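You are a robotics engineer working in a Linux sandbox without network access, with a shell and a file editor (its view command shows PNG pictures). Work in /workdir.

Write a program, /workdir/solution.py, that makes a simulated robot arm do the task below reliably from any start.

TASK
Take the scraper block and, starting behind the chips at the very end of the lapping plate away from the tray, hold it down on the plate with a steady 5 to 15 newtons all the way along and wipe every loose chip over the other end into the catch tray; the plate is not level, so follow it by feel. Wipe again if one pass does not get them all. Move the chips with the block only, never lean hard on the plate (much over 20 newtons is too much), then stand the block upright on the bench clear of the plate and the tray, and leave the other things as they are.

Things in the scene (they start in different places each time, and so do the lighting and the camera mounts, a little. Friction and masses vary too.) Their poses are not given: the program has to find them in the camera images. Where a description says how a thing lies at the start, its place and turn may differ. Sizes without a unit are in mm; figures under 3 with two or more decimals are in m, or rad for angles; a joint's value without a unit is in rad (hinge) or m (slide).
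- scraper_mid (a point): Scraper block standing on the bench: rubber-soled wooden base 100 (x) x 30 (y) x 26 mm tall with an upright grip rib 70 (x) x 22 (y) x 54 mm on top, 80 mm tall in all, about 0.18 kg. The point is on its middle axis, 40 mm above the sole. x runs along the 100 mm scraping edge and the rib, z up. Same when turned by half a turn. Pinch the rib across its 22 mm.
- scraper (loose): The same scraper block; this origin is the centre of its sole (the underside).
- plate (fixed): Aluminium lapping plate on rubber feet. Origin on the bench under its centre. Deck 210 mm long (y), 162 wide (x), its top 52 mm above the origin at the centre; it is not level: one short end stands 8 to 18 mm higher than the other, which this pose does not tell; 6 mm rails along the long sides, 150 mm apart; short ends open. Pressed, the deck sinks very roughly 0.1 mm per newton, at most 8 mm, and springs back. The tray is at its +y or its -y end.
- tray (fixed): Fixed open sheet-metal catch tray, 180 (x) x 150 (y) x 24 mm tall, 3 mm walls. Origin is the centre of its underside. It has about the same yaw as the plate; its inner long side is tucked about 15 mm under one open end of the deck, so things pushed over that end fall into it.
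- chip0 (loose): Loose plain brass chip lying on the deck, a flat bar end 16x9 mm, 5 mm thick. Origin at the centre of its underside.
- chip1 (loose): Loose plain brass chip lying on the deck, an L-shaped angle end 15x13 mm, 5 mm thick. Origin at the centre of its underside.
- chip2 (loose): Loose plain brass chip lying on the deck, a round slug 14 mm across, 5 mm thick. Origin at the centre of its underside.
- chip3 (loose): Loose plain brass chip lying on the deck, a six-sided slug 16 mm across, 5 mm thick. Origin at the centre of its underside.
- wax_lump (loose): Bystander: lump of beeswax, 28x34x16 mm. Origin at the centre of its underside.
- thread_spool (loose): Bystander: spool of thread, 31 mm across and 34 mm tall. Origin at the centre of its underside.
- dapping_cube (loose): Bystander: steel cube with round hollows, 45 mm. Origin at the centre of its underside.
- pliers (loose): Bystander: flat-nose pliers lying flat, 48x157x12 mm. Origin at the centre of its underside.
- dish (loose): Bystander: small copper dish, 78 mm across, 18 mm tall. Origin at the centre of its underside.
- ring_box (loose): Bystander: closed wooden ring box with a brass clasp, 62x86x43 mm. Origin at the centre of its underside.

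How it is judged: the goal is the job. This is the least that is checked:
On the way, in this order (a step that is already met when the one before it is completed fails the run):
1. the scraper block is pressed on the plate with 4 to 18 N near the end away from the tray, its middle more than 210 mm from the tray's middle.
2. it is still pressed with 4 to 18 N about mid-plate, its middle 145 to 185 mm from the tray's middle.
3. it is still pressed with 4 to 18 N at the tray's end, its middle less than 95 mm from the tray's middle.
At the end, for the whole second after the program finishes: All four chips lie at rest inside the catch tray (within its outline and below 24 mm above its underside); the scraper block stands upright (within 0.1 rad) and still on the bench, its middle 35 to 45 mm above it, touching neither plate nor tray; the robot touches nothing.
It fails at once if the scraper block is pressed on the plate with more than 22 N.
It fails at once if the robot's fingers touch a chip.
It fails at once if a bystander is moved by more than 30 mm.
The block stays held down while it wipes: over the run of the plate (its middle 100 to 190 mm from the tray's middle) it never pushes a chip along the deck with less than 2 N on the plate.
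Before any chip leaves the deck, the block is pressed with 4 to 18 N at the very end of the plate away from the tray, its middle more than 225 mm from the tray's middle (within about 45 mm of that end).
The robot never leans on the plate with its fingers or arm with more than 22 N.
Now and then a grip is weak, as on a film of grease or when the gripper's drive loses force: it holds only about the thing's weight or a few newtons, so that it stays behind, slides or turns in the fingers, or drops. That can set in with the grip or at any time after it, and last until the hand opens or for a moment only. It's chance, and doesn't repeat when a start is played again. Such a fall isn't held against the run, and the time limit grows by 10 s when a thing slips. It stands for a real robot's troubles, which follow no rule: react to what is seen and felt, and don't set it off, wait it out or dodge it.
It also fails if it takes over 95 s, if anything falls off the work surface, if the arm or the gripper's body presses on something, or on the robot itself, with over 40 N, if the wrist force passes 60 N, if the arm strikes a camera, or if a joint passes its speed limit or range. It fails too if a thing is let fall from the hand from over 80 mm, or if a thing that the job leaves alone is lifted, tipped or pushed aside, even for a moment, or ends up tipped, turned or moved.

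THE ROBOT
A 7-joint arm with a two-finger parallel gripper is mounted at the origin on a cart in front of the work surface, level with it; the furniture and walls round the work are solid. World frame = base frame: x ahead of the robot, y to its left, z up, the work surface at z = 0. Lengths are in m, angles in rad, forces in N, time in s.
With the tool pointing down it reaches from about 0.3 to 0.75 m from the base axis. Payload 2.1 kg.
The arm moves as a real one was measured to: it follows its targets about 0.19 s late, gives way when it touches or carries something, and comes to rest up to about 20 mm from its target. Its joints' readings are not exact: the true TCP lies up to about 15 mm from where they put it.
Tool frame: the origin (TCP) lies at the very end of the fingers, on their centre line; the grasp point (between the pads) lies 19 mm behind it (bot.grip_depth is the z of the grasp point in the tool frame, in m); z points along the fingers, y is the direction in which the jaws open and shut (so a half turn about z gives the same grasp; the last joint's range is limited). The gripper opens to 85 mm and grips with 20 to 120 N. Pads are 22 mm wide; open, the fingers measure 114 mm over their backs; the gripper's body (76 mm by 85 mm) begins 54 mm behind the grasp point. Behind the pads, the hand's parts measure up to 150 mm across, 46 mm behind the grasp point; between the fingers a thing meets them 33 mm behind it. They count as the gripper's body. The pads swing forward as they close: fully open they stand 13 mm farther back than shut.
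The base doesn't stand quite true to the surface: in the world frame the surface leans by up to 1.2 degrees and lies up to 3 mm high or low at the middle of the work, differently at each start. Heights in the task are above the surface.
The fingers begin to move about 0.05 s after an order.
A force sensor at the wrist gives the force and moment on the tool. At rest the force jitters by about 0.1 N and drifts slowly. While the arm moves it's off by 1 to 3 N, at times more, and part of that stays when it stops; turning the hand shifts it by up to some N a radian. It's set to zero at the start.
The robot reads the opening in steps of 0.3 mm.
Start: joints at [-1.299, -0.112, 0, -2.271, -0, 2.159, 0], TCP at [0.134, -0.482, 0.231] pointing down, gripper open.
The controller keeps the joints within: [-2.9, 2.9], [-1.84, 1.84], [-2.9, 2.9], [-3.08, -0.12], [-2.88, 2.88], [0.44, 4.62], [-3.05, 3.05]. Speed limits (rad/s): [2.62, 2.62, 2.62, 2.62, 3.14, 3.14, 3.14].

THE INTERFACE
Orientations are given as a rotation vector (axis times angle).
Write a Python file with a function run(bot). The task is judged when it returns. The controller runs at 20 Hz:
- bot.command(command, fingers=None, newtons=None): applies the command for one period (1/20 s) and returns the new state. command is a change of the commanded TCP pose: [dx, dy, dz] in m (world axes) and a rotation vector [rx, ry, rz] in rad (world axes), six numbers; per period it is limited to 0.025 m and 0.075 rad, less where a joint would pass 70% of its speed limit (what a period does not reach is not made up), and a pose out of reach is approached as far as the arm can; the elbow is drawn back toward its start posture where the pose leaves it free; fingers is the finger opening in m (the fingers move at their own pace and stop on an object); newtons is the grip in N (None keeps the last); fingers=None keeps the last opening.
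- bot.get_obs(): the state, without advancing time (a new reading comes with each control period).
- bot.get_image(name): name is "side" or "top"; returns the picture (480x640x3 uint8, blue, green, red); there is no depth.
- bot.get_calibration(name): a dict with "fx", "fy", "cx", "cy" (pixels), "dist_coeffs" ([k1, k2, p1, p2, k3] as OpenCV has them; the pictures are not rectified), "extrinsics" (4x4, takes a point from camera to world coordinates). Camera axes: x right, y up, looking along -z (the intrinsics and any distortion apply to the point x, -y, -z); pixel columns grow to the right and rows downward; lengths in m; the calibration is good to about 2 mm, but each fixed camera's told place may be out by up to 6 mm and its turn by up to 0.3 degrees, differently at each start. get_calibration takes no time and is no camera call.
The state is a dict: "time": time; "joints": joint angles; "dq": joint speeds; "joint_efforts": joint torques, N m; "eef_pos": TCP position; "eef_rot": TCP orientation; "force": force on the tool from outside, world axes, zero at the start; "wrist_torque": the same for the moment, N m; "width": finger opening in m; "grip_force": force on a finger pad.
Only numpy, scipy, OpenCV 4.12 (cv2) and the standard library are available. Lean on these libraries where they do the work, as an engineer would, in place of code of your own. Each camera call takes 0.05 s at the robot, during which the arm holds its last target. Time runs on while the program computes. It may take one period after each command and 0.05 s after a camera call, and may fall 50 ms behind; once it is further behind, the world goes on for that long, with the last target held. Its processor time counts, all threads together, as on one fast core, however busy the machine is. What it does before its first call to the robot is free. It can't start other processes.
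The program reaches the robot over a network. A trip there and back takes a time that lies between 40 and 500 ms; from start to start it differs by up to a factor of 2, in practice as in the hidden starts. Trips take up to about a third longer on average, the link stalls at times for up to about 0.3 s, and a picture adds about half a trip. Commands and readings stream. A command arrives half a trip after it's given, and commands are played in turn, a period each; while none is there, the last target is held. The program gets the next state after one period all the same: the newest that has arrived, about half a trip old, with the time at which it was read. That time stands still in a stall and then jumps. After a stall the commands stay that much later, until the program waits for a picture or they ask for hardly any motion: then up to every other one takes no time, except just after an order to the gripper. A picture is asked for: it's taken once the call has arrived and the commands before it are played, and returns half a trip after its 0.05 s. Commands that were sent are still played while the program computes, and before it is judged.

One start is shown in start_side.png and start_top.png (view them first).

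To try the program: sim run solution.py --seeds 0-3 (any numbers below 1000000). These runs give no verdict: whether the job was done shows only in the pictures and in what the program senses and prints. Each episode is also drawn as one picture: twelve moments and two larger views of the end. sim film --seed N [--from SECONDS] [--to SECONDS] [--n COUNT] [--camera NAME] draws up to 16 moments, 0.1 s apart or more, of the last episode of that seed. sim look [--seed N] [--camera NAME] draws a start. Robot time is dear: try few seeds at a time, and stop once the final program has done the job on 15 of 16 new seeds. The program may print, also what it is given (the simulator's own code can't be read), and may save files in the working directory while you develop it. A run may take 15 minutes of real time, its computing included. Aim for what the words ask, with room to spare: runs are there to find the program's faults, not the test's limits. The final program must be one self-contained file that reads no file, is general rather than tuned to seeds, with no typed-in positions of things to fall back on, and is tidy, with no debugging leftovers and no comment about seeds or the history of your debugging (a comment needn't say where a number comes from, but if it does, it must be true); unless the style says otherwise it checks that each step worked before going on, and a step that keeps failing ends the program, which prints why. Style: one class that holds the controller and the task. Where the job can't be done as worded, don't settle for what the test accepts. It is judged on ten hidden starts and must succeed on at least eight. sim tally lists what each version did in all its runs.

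View /workdir/start_side.png

View /workdir/start_top.png

```bash
cd /workdir; ls -la; sim --help; which sim; nproc; python3 --version
```

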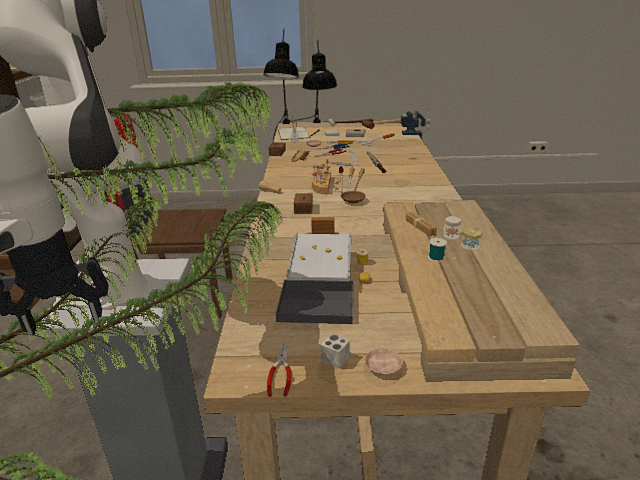

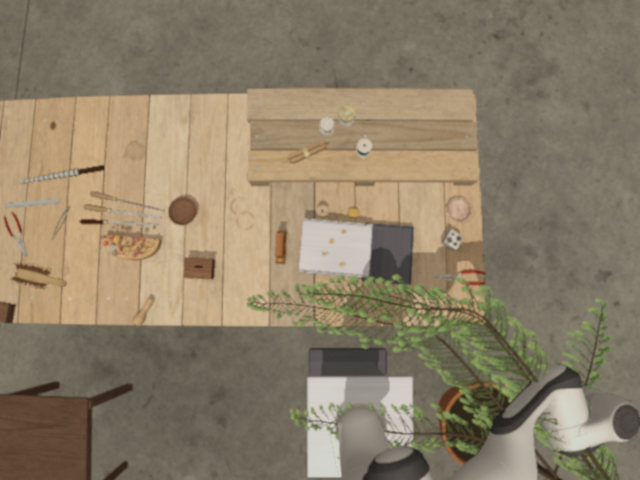

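```text
total 916
drwxr-xr-x  3 agent agent   4096 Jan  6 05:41 .
drwxr-xr-x 23 root  root    4096 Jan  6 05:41 ..
drwxr-xr-x  2 agent agent   4096 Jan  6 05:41 pics
-rw-r--r--  1 agent agent 561514 Jan  1  1970 start_side.png
-rw-r--r--  1 agent agent 358301 Jan  1  1970 start_top.png
usage: sim [-h] {run,look,film,tally} ...

positional arguments:
  {run,look,film,tally}

options:
  -h, --help            show this help message and exit
/bin/sim
4
Python 3.13.15
```

```bash
cd /workdir; sim run --help; sim look --help; sim film --help; sim tally; for s in 0 1 2 3 4 5; do sim look --seed $s; done; ls pics
```

```text
usage: sim run [-h] [--seeds SEEDS] [--film] program

positional arguments:
  program

options:
  -h, --help     show this help message and exit
  --seeds SEEDS
  --film
usage: sim look [-h] [--seed SEED] [--camera CAMERA]

options:
  -h, --help       show this help message and exit
  --seed SEED
  --camera CAMERA
usage: sim film [-h] [--seed SEED] [--from START] [--to STOP] [--n N]
                [--camera CAMERA]

options:
  -h, --help       show this help message and exit
  --seed SEED
  --from START
  --to STOP
  --n N
  --camera CAMERA
no runs yet
picture: /workdir/pics/look_1.png
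picture: /workdir/pics/look_2.png
picture: /workdir/pics/look_3.png
picture: /workdir/pics/look_4.png
picture: /workdir/pics/look_5.png
picture: /workdir/pics/look_6.png
look_1.png
look_2.png
look_3.png
look_4.png
look_5.png
look_6.png
```

```bash
cd /workdir; mkdir -p d; cat > cap.py <<'E'
import numpy as np, cv2, pickle, time, os
def run(bot):
    o=bot.get_obs(); print(o, bot.grip_depth, [a for a in dir(bot) if not a.startswith('_')])
    D={}
    for n in ('side','top'):
        D[n]=[bot.get_image(n) for _ in range(3)]; D['c'+n]=bot.get_calibration(n); print(D['c'+n], bot.get_obs()['time'])
    k=len(os.listdir('d'))
    pickle.dump(D,open('d/s%d.pkl'%k,'wb'))
E
sim run cap.py --seeds 0; ls d; python3 -c "
import cv2;print(cv2.imread('pics/look_1.png').shape)"
```

View /workdir/pics/look_1.png

```text
seed 0: ran (2.1 s)
  peaks (forces smoothed over 0.04 s; joint_speed as a share of its limit): {'wrist_N': 0.07, 'joint_speed': 0.0}
  printed:
    {'time': 0.0, 'joints': array([-1.29901993e+00, -1.05935434e-01,  3.80302245e-05, -2.27054228e+00,
           -3.52194324e-07,  2.15912239e+00,  3.76478397e-05]), 'dq': array([-0.00072126,  0.00079379, -0.00068545,  0.00070465,  0.00025131,
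            0.00085633, -0.00135964]), 'joint_efforts': array([-7.79278685e-02, -2.73718507e+01, -1.92131227e-01,  2.33429543e+01,
            6.64452707e-01,  2.52832192e+00, -2.71204158e-04]), 'eef_pos': array([ 0.13410794, -0.48117161,  0.22859372]), 'eef_rot': array([-2.49925805,  1.89801448,  0.00685784]), 'force': array([0., 0., 0.]), 'wrist_torque': array([-0.00261081, -0.00168877, -0.00392707]), 'grip_force': 0.0, 'width': 0.08528} -0.0187 ['Unreachable', 'command', 'get_calibration', 'get_image', 'get_obs', 'grip_depth']
    {'fx': 484.28317061547887, 'fy': 484.28317061547887, 'cx': 318.21790725917003, 'cy': 237.7638552225986, 'dist_coeffs': array([-0.00479044,  0.        ,  0.        ,  0.        ,  0.        ]), 'extrinsics': array([[ 0.99943679,  0.03084846, -0.01320897,  0.51802776],
           [-0.0257847 ,  0.45402846, -0.89061401, -1.07132416],
           [-0.02147682,  0.89045299,  0.45456816,  0.66380828],
           [ 0.        ,  0.        ,  0.        ,  1.        ]])} 0.375
    {'fx': 495.981556830832, 'fy': 495.981556830832, 'cx': 319.97064278236667, 'cy': 243.7079109231797, 'dist_coeffs': array([-0.0951846,  0.       ,  0.       ,  0.       ,  0.       ]), 'extrinsics': array([[ 2.63946512e-03,  9.91455900e-01, -1.30415611e-01,
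             3.61007501e-01],
           [-9.99953681e-01,  1.40971300e-03, -9.52090461e-03,
             1.03480328e-01],
           [-9.25570847e-03,  1.30434701e-01,  9.91413698e-01,
             1.53692088e+00],
           [ 0.00000000e+00,  0.00000000e+00,  0.00000000e+00,
             1.00000000e+00]])} 0.775
1 run
s0.pkl
(480, 640, 3)
```

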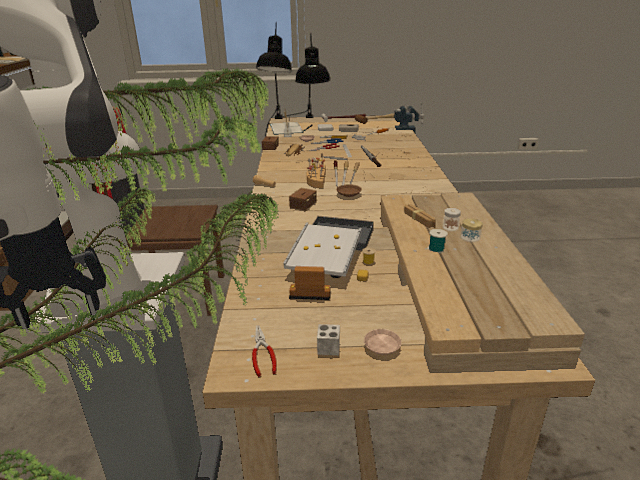

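```bash
cd /workdir; cat > cap.py <<'E'
import numpy as np, cv2, pickle, time, os
def run(bot):
    D={}
    for n in ('side','top'):
        D[n]=[bot.get_image(n) for _ in range(2)]; D['c'+n]=bot.get_calibration(n)
    print(D['cside']['extrinsics'][:3,3],D['ctop']['extrinsics'][:3,3],bot.get_obs()['time'])
    pickle.dump(D,open('d/new.pkl','wb'))
E
for s in $(seq 1 11); do sim run cap.py --seeds $s | grep -v peaks; mv d/new.pkl d/s$s.pkl; done
cat > mont.py <<'E'
import pickle,cv2,numpy as np
T=[];S=[]
for s in range(12):
    D=pickle.load(open(f'd/s{s}.pkl','rb'))
    T.append(cv2.resize(D['top'][0][150:340,220:500],None,fx=2,fy=2,interpolation=cv2.INTER_CUBIC))
    S.append(cv2.resize(D['side'][0][170:400,200:480],None,fx=2,fy=2,interpolation=cv2.INTER_CUBIC))
for n,L in (('T',T),('S',S)):
    cv2.imwrite(f'm{n}.png',np.vstack([np.hstack(L[i:i+3]) for i in range(0,12,3)]))
E
python3 mont.py
```

View /workdir/mT.png

View /workdir/mS.png

```text
seed 1: ran (1.9 s)
  printed:
    [ 0.54694783 -1.05810468  0.6985308 ] [0.38560494 0.11157455 1.53228471] 0.5667
1 run
seed 2: ran (1.89 s)
  printed:
    [ 0.53805198 -1.0734124   0.6755591 ] [0.34104057 0.08075659 1.55701288] 0.5583
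1 run
seed 3: ran (1.78 s)
  printed:
    [ 0.50383928 -1.07031635  0.67935949] [0.33099131 0.09301968 1.54705721] 0.4583
1 run
seed 4: ran (1.76 s)
  printed:
    [ 0.53265811 -1.05512113  0.70515928] [0.38039489 0.11349638 1.53116851] 0.4417
1 run
seed 5: ran (1.84 s)
  printed:
    [ 0.54658189 -1.08062139  0.66211038] [0.3374406  0.08155131 1.55528616] 0.5167
1 run
seed 6: ran (1.82 s)
  printed:
    [ 0.53060552 -1.07135098  0.696961  ] [0.36687389 0.08414025 1.56213869] 0.5
1 run
seed 7: ran (1.78 s)
  printed:
    [ 0.5134104  -1.09359252  0.65022344] [0.34726857 0.09403729 1.52600457] 0.4583
1 run
seed 8: ran (1.79 s)
  printed:
    [ 0.55111672 -1.05460967  0.69277624] [0.34651098 0.11731879 1.54920254] 0.4667
1 run
seed 9: ran (1.85 s)
  printed:
    [ 0.54578027 -1.07870634  0.68880149] [0.35536284 0.11460183 1.55532892] 0.525
1 run
seed 10: ran (1.82 s)
  printed:
    [ 0.5415214  -1.04870077  0.66691012] [0.37070912 0.09271831 1.56396522] 0.5
1 run
seed 11: ran (1.78 s)
  printed:
    [ 0.51776853 -1.06208665  0.68396442] [0.32590861 0.1168155  1.52311396] 0.4667
1 run
```

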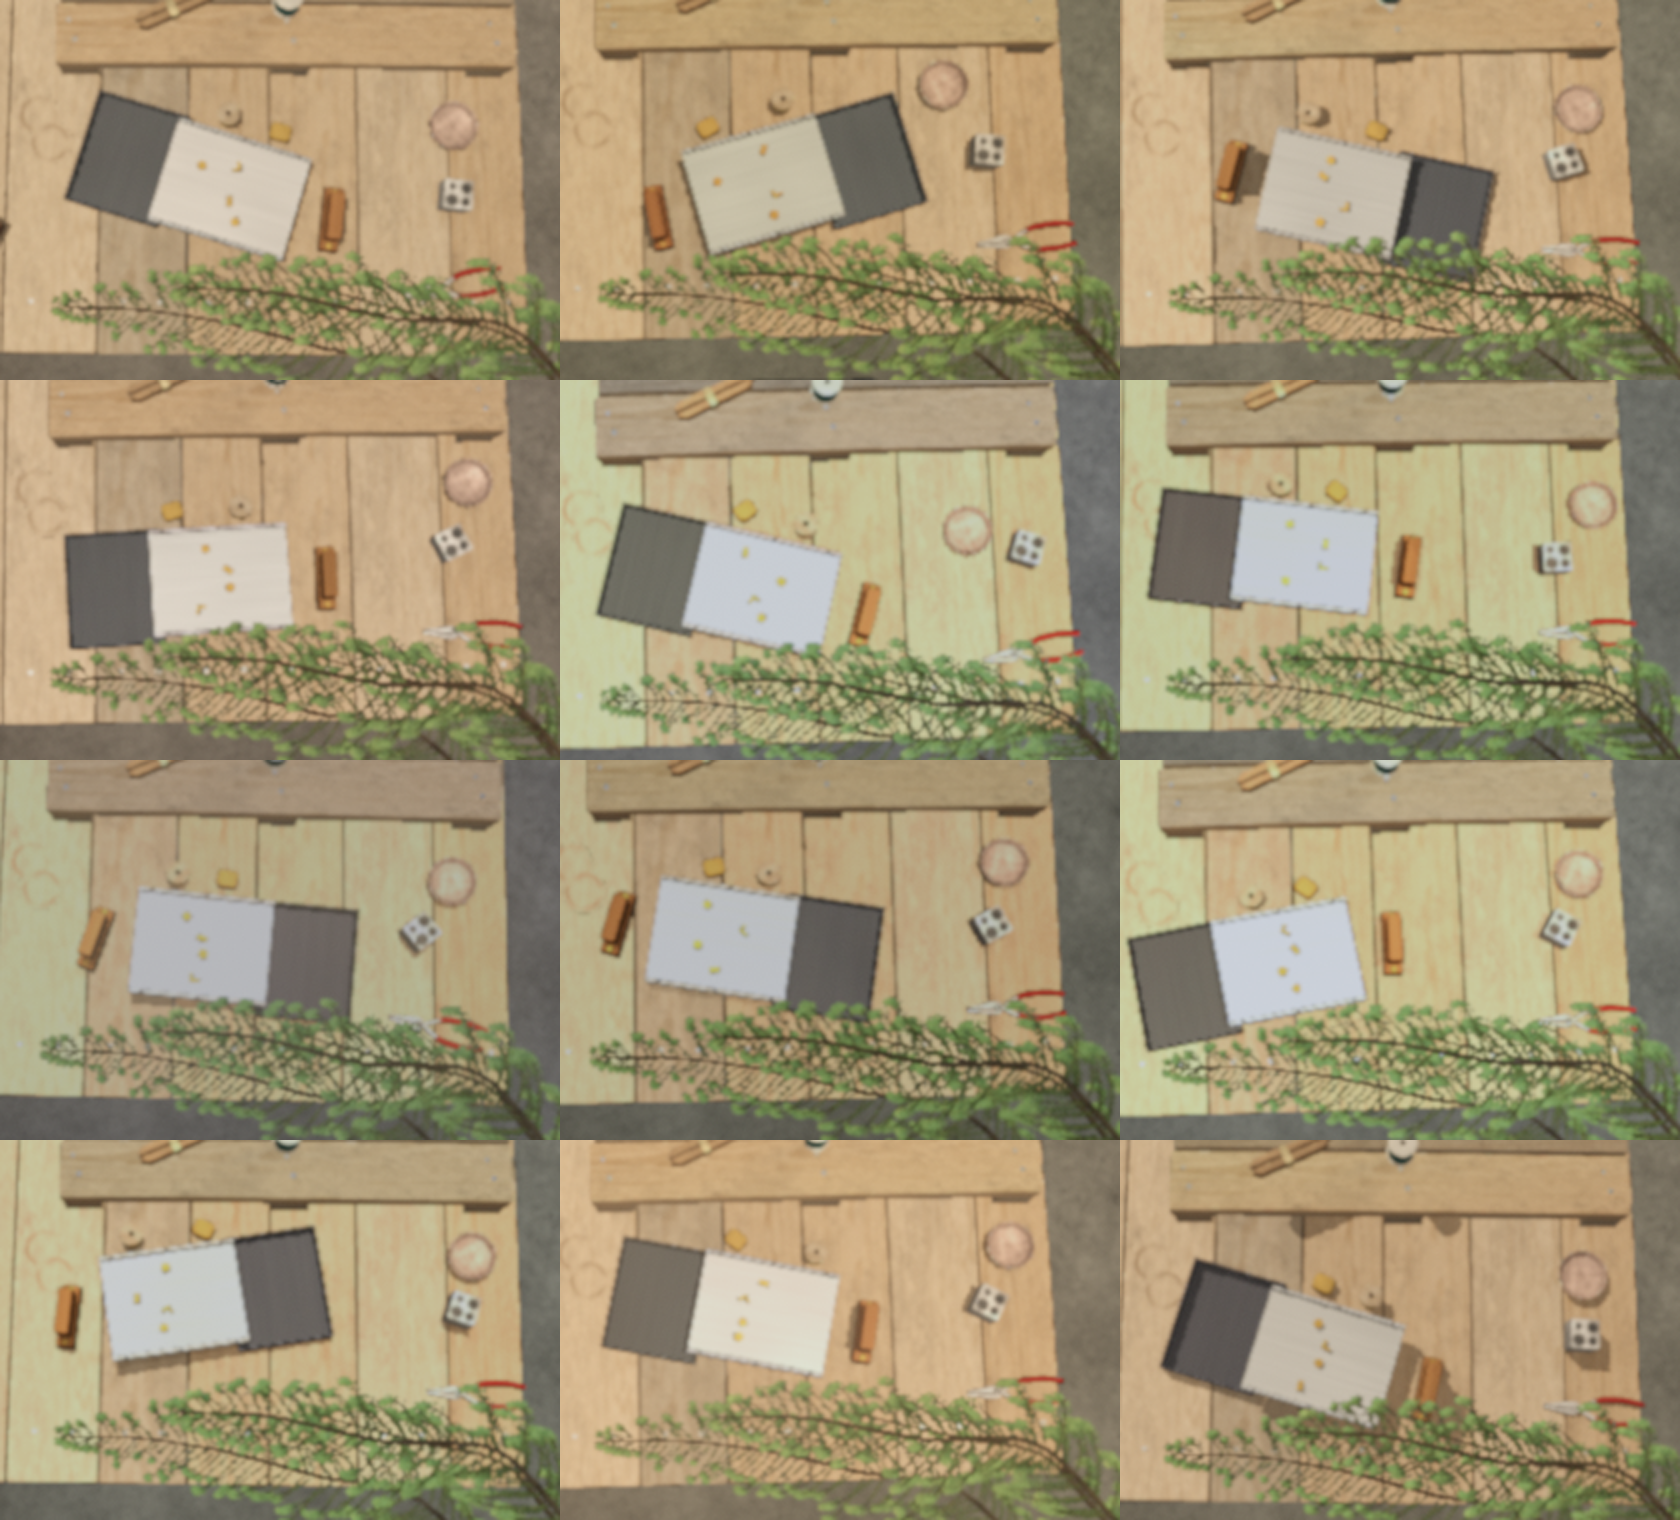

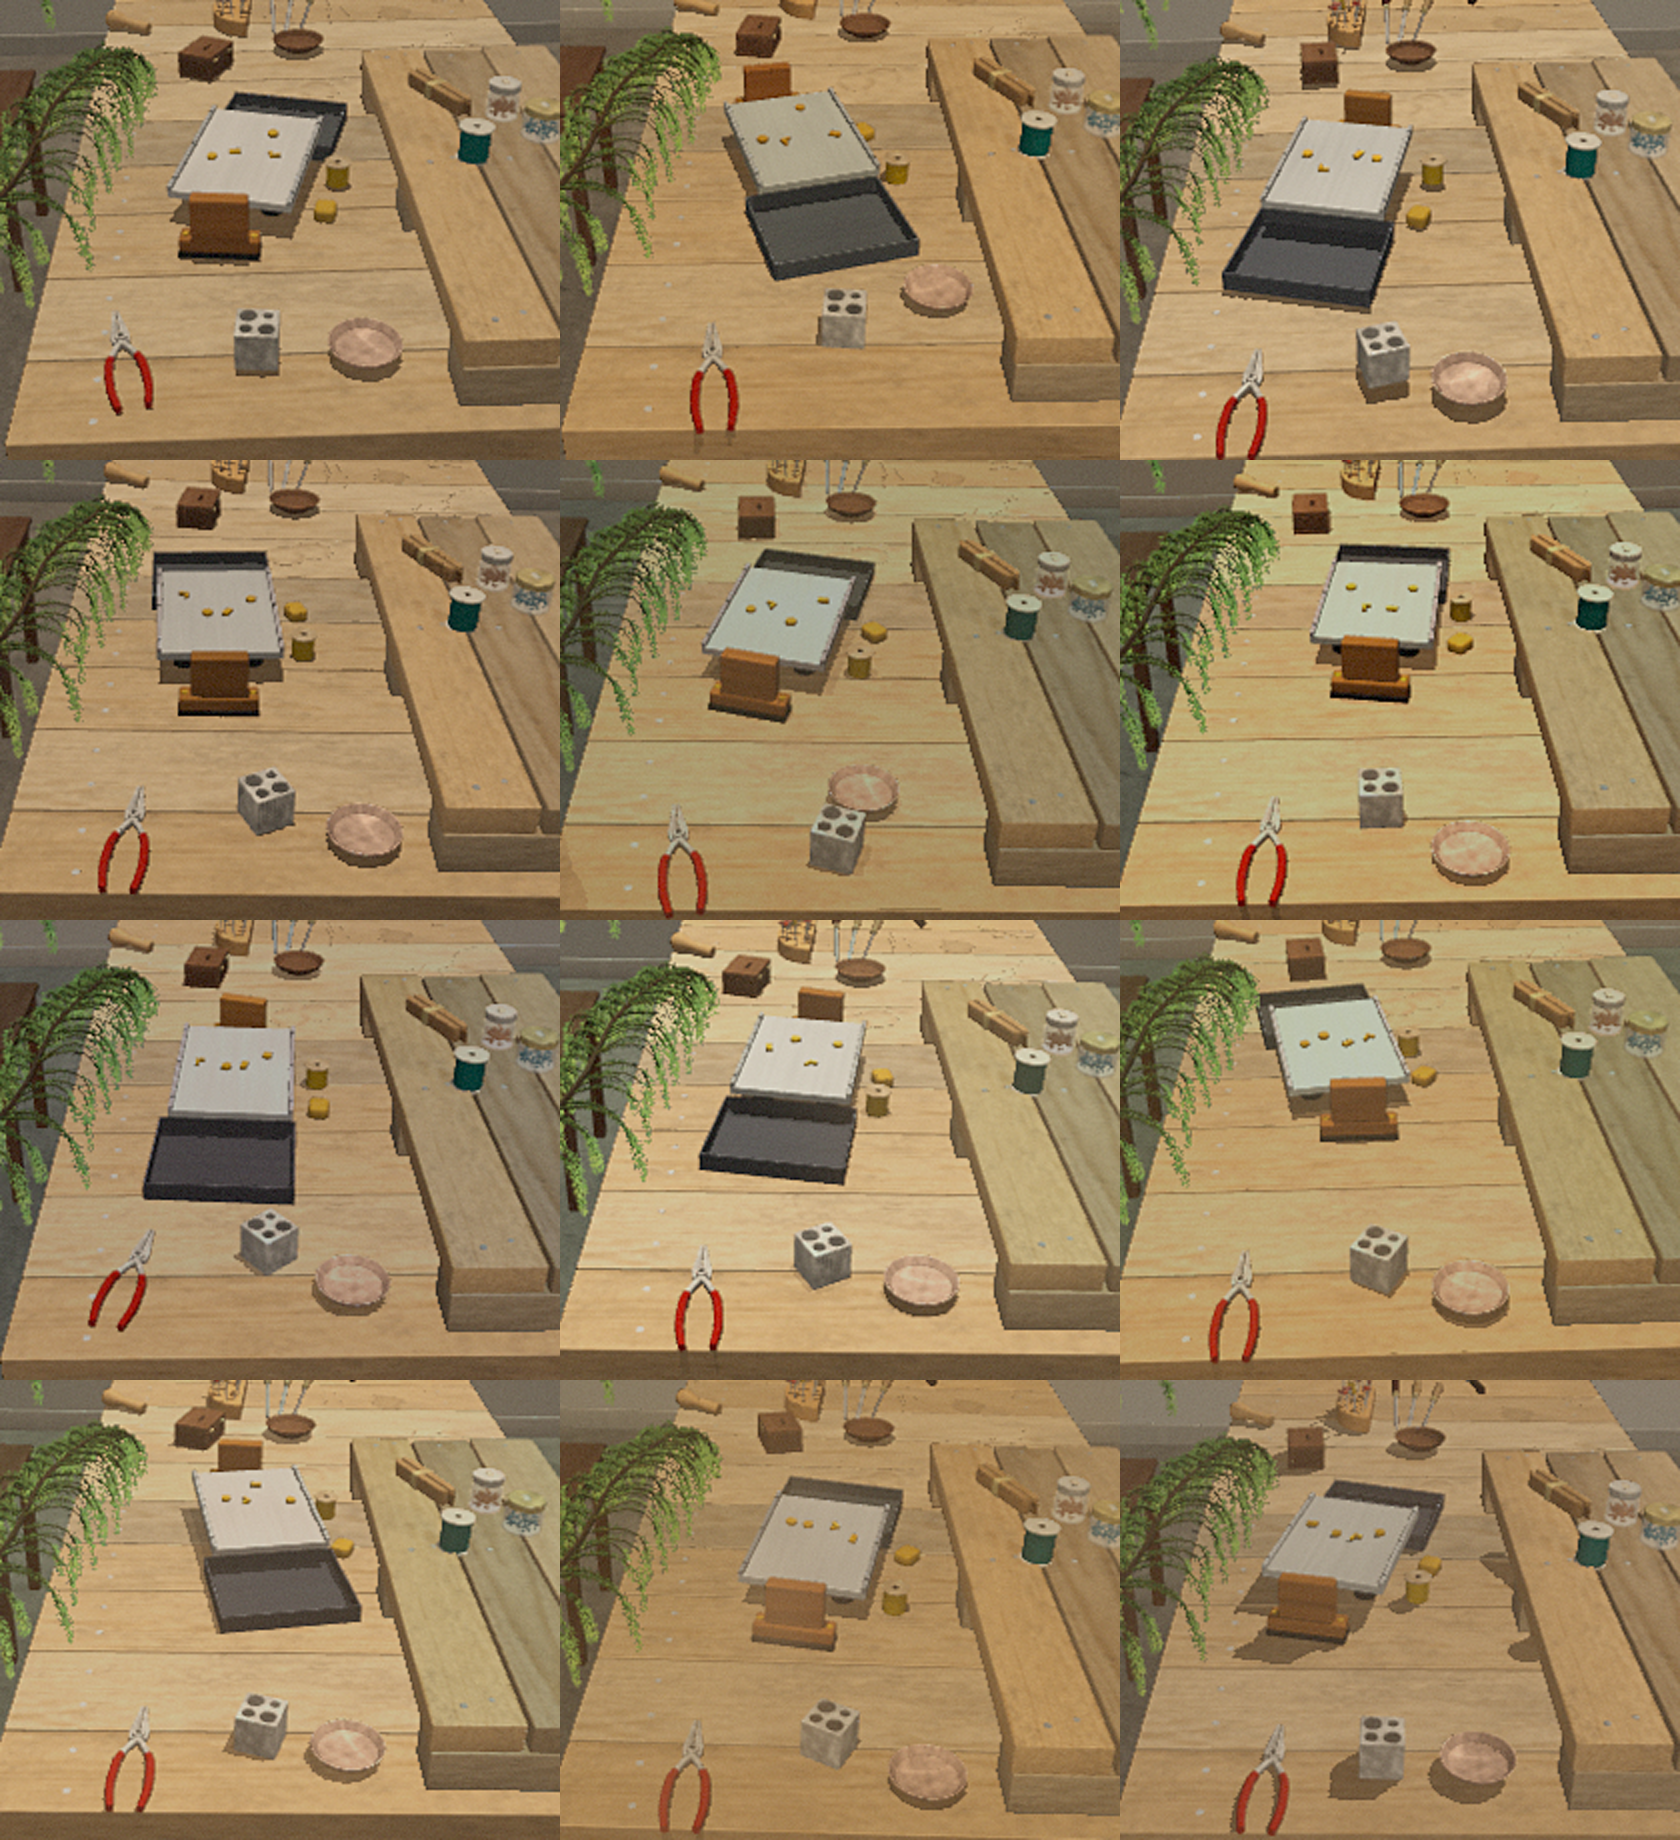

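```bash
cd /workdir; cat > z.py <<'E'
import pickle,cv2,numpy as np
L=[]
for s,(a,b),(c,d) in ((0,(205,270),(185,245)),(2,(215,245),(195,255)),(11,(210,260),(200,235))):
    D=pickle.load(open(f'd/s{s}.pkl','rb'))
    L.append(np.hstack([cv2.resize(D['side'][0][a:a+110,b:b+140],None,fx=6,fy=6,interpolation=cv2.INTER_NEAREST),cv2.resize(D['top'][0][c:c+110,d:d+160],None,fx=6,fy=6,interpolation=cv2.INTER_NEAREST)]))
    print([(D[n][0].astype(float)-D[n][1]).std() for n in ('side','top')])
cv2.imwrite('z.png',np.vstack(L))
E
python3 z.py
```

View /workdir/z.png

```text
[np.float64(4.12560391179341), np.float64(0.8489879457759086)]
[np.float64(3.9127496356323084), np.float64(0.8487926877547641)]
[np.float64(3.789593871958103), np.float64(0.8661077466209759)]
```

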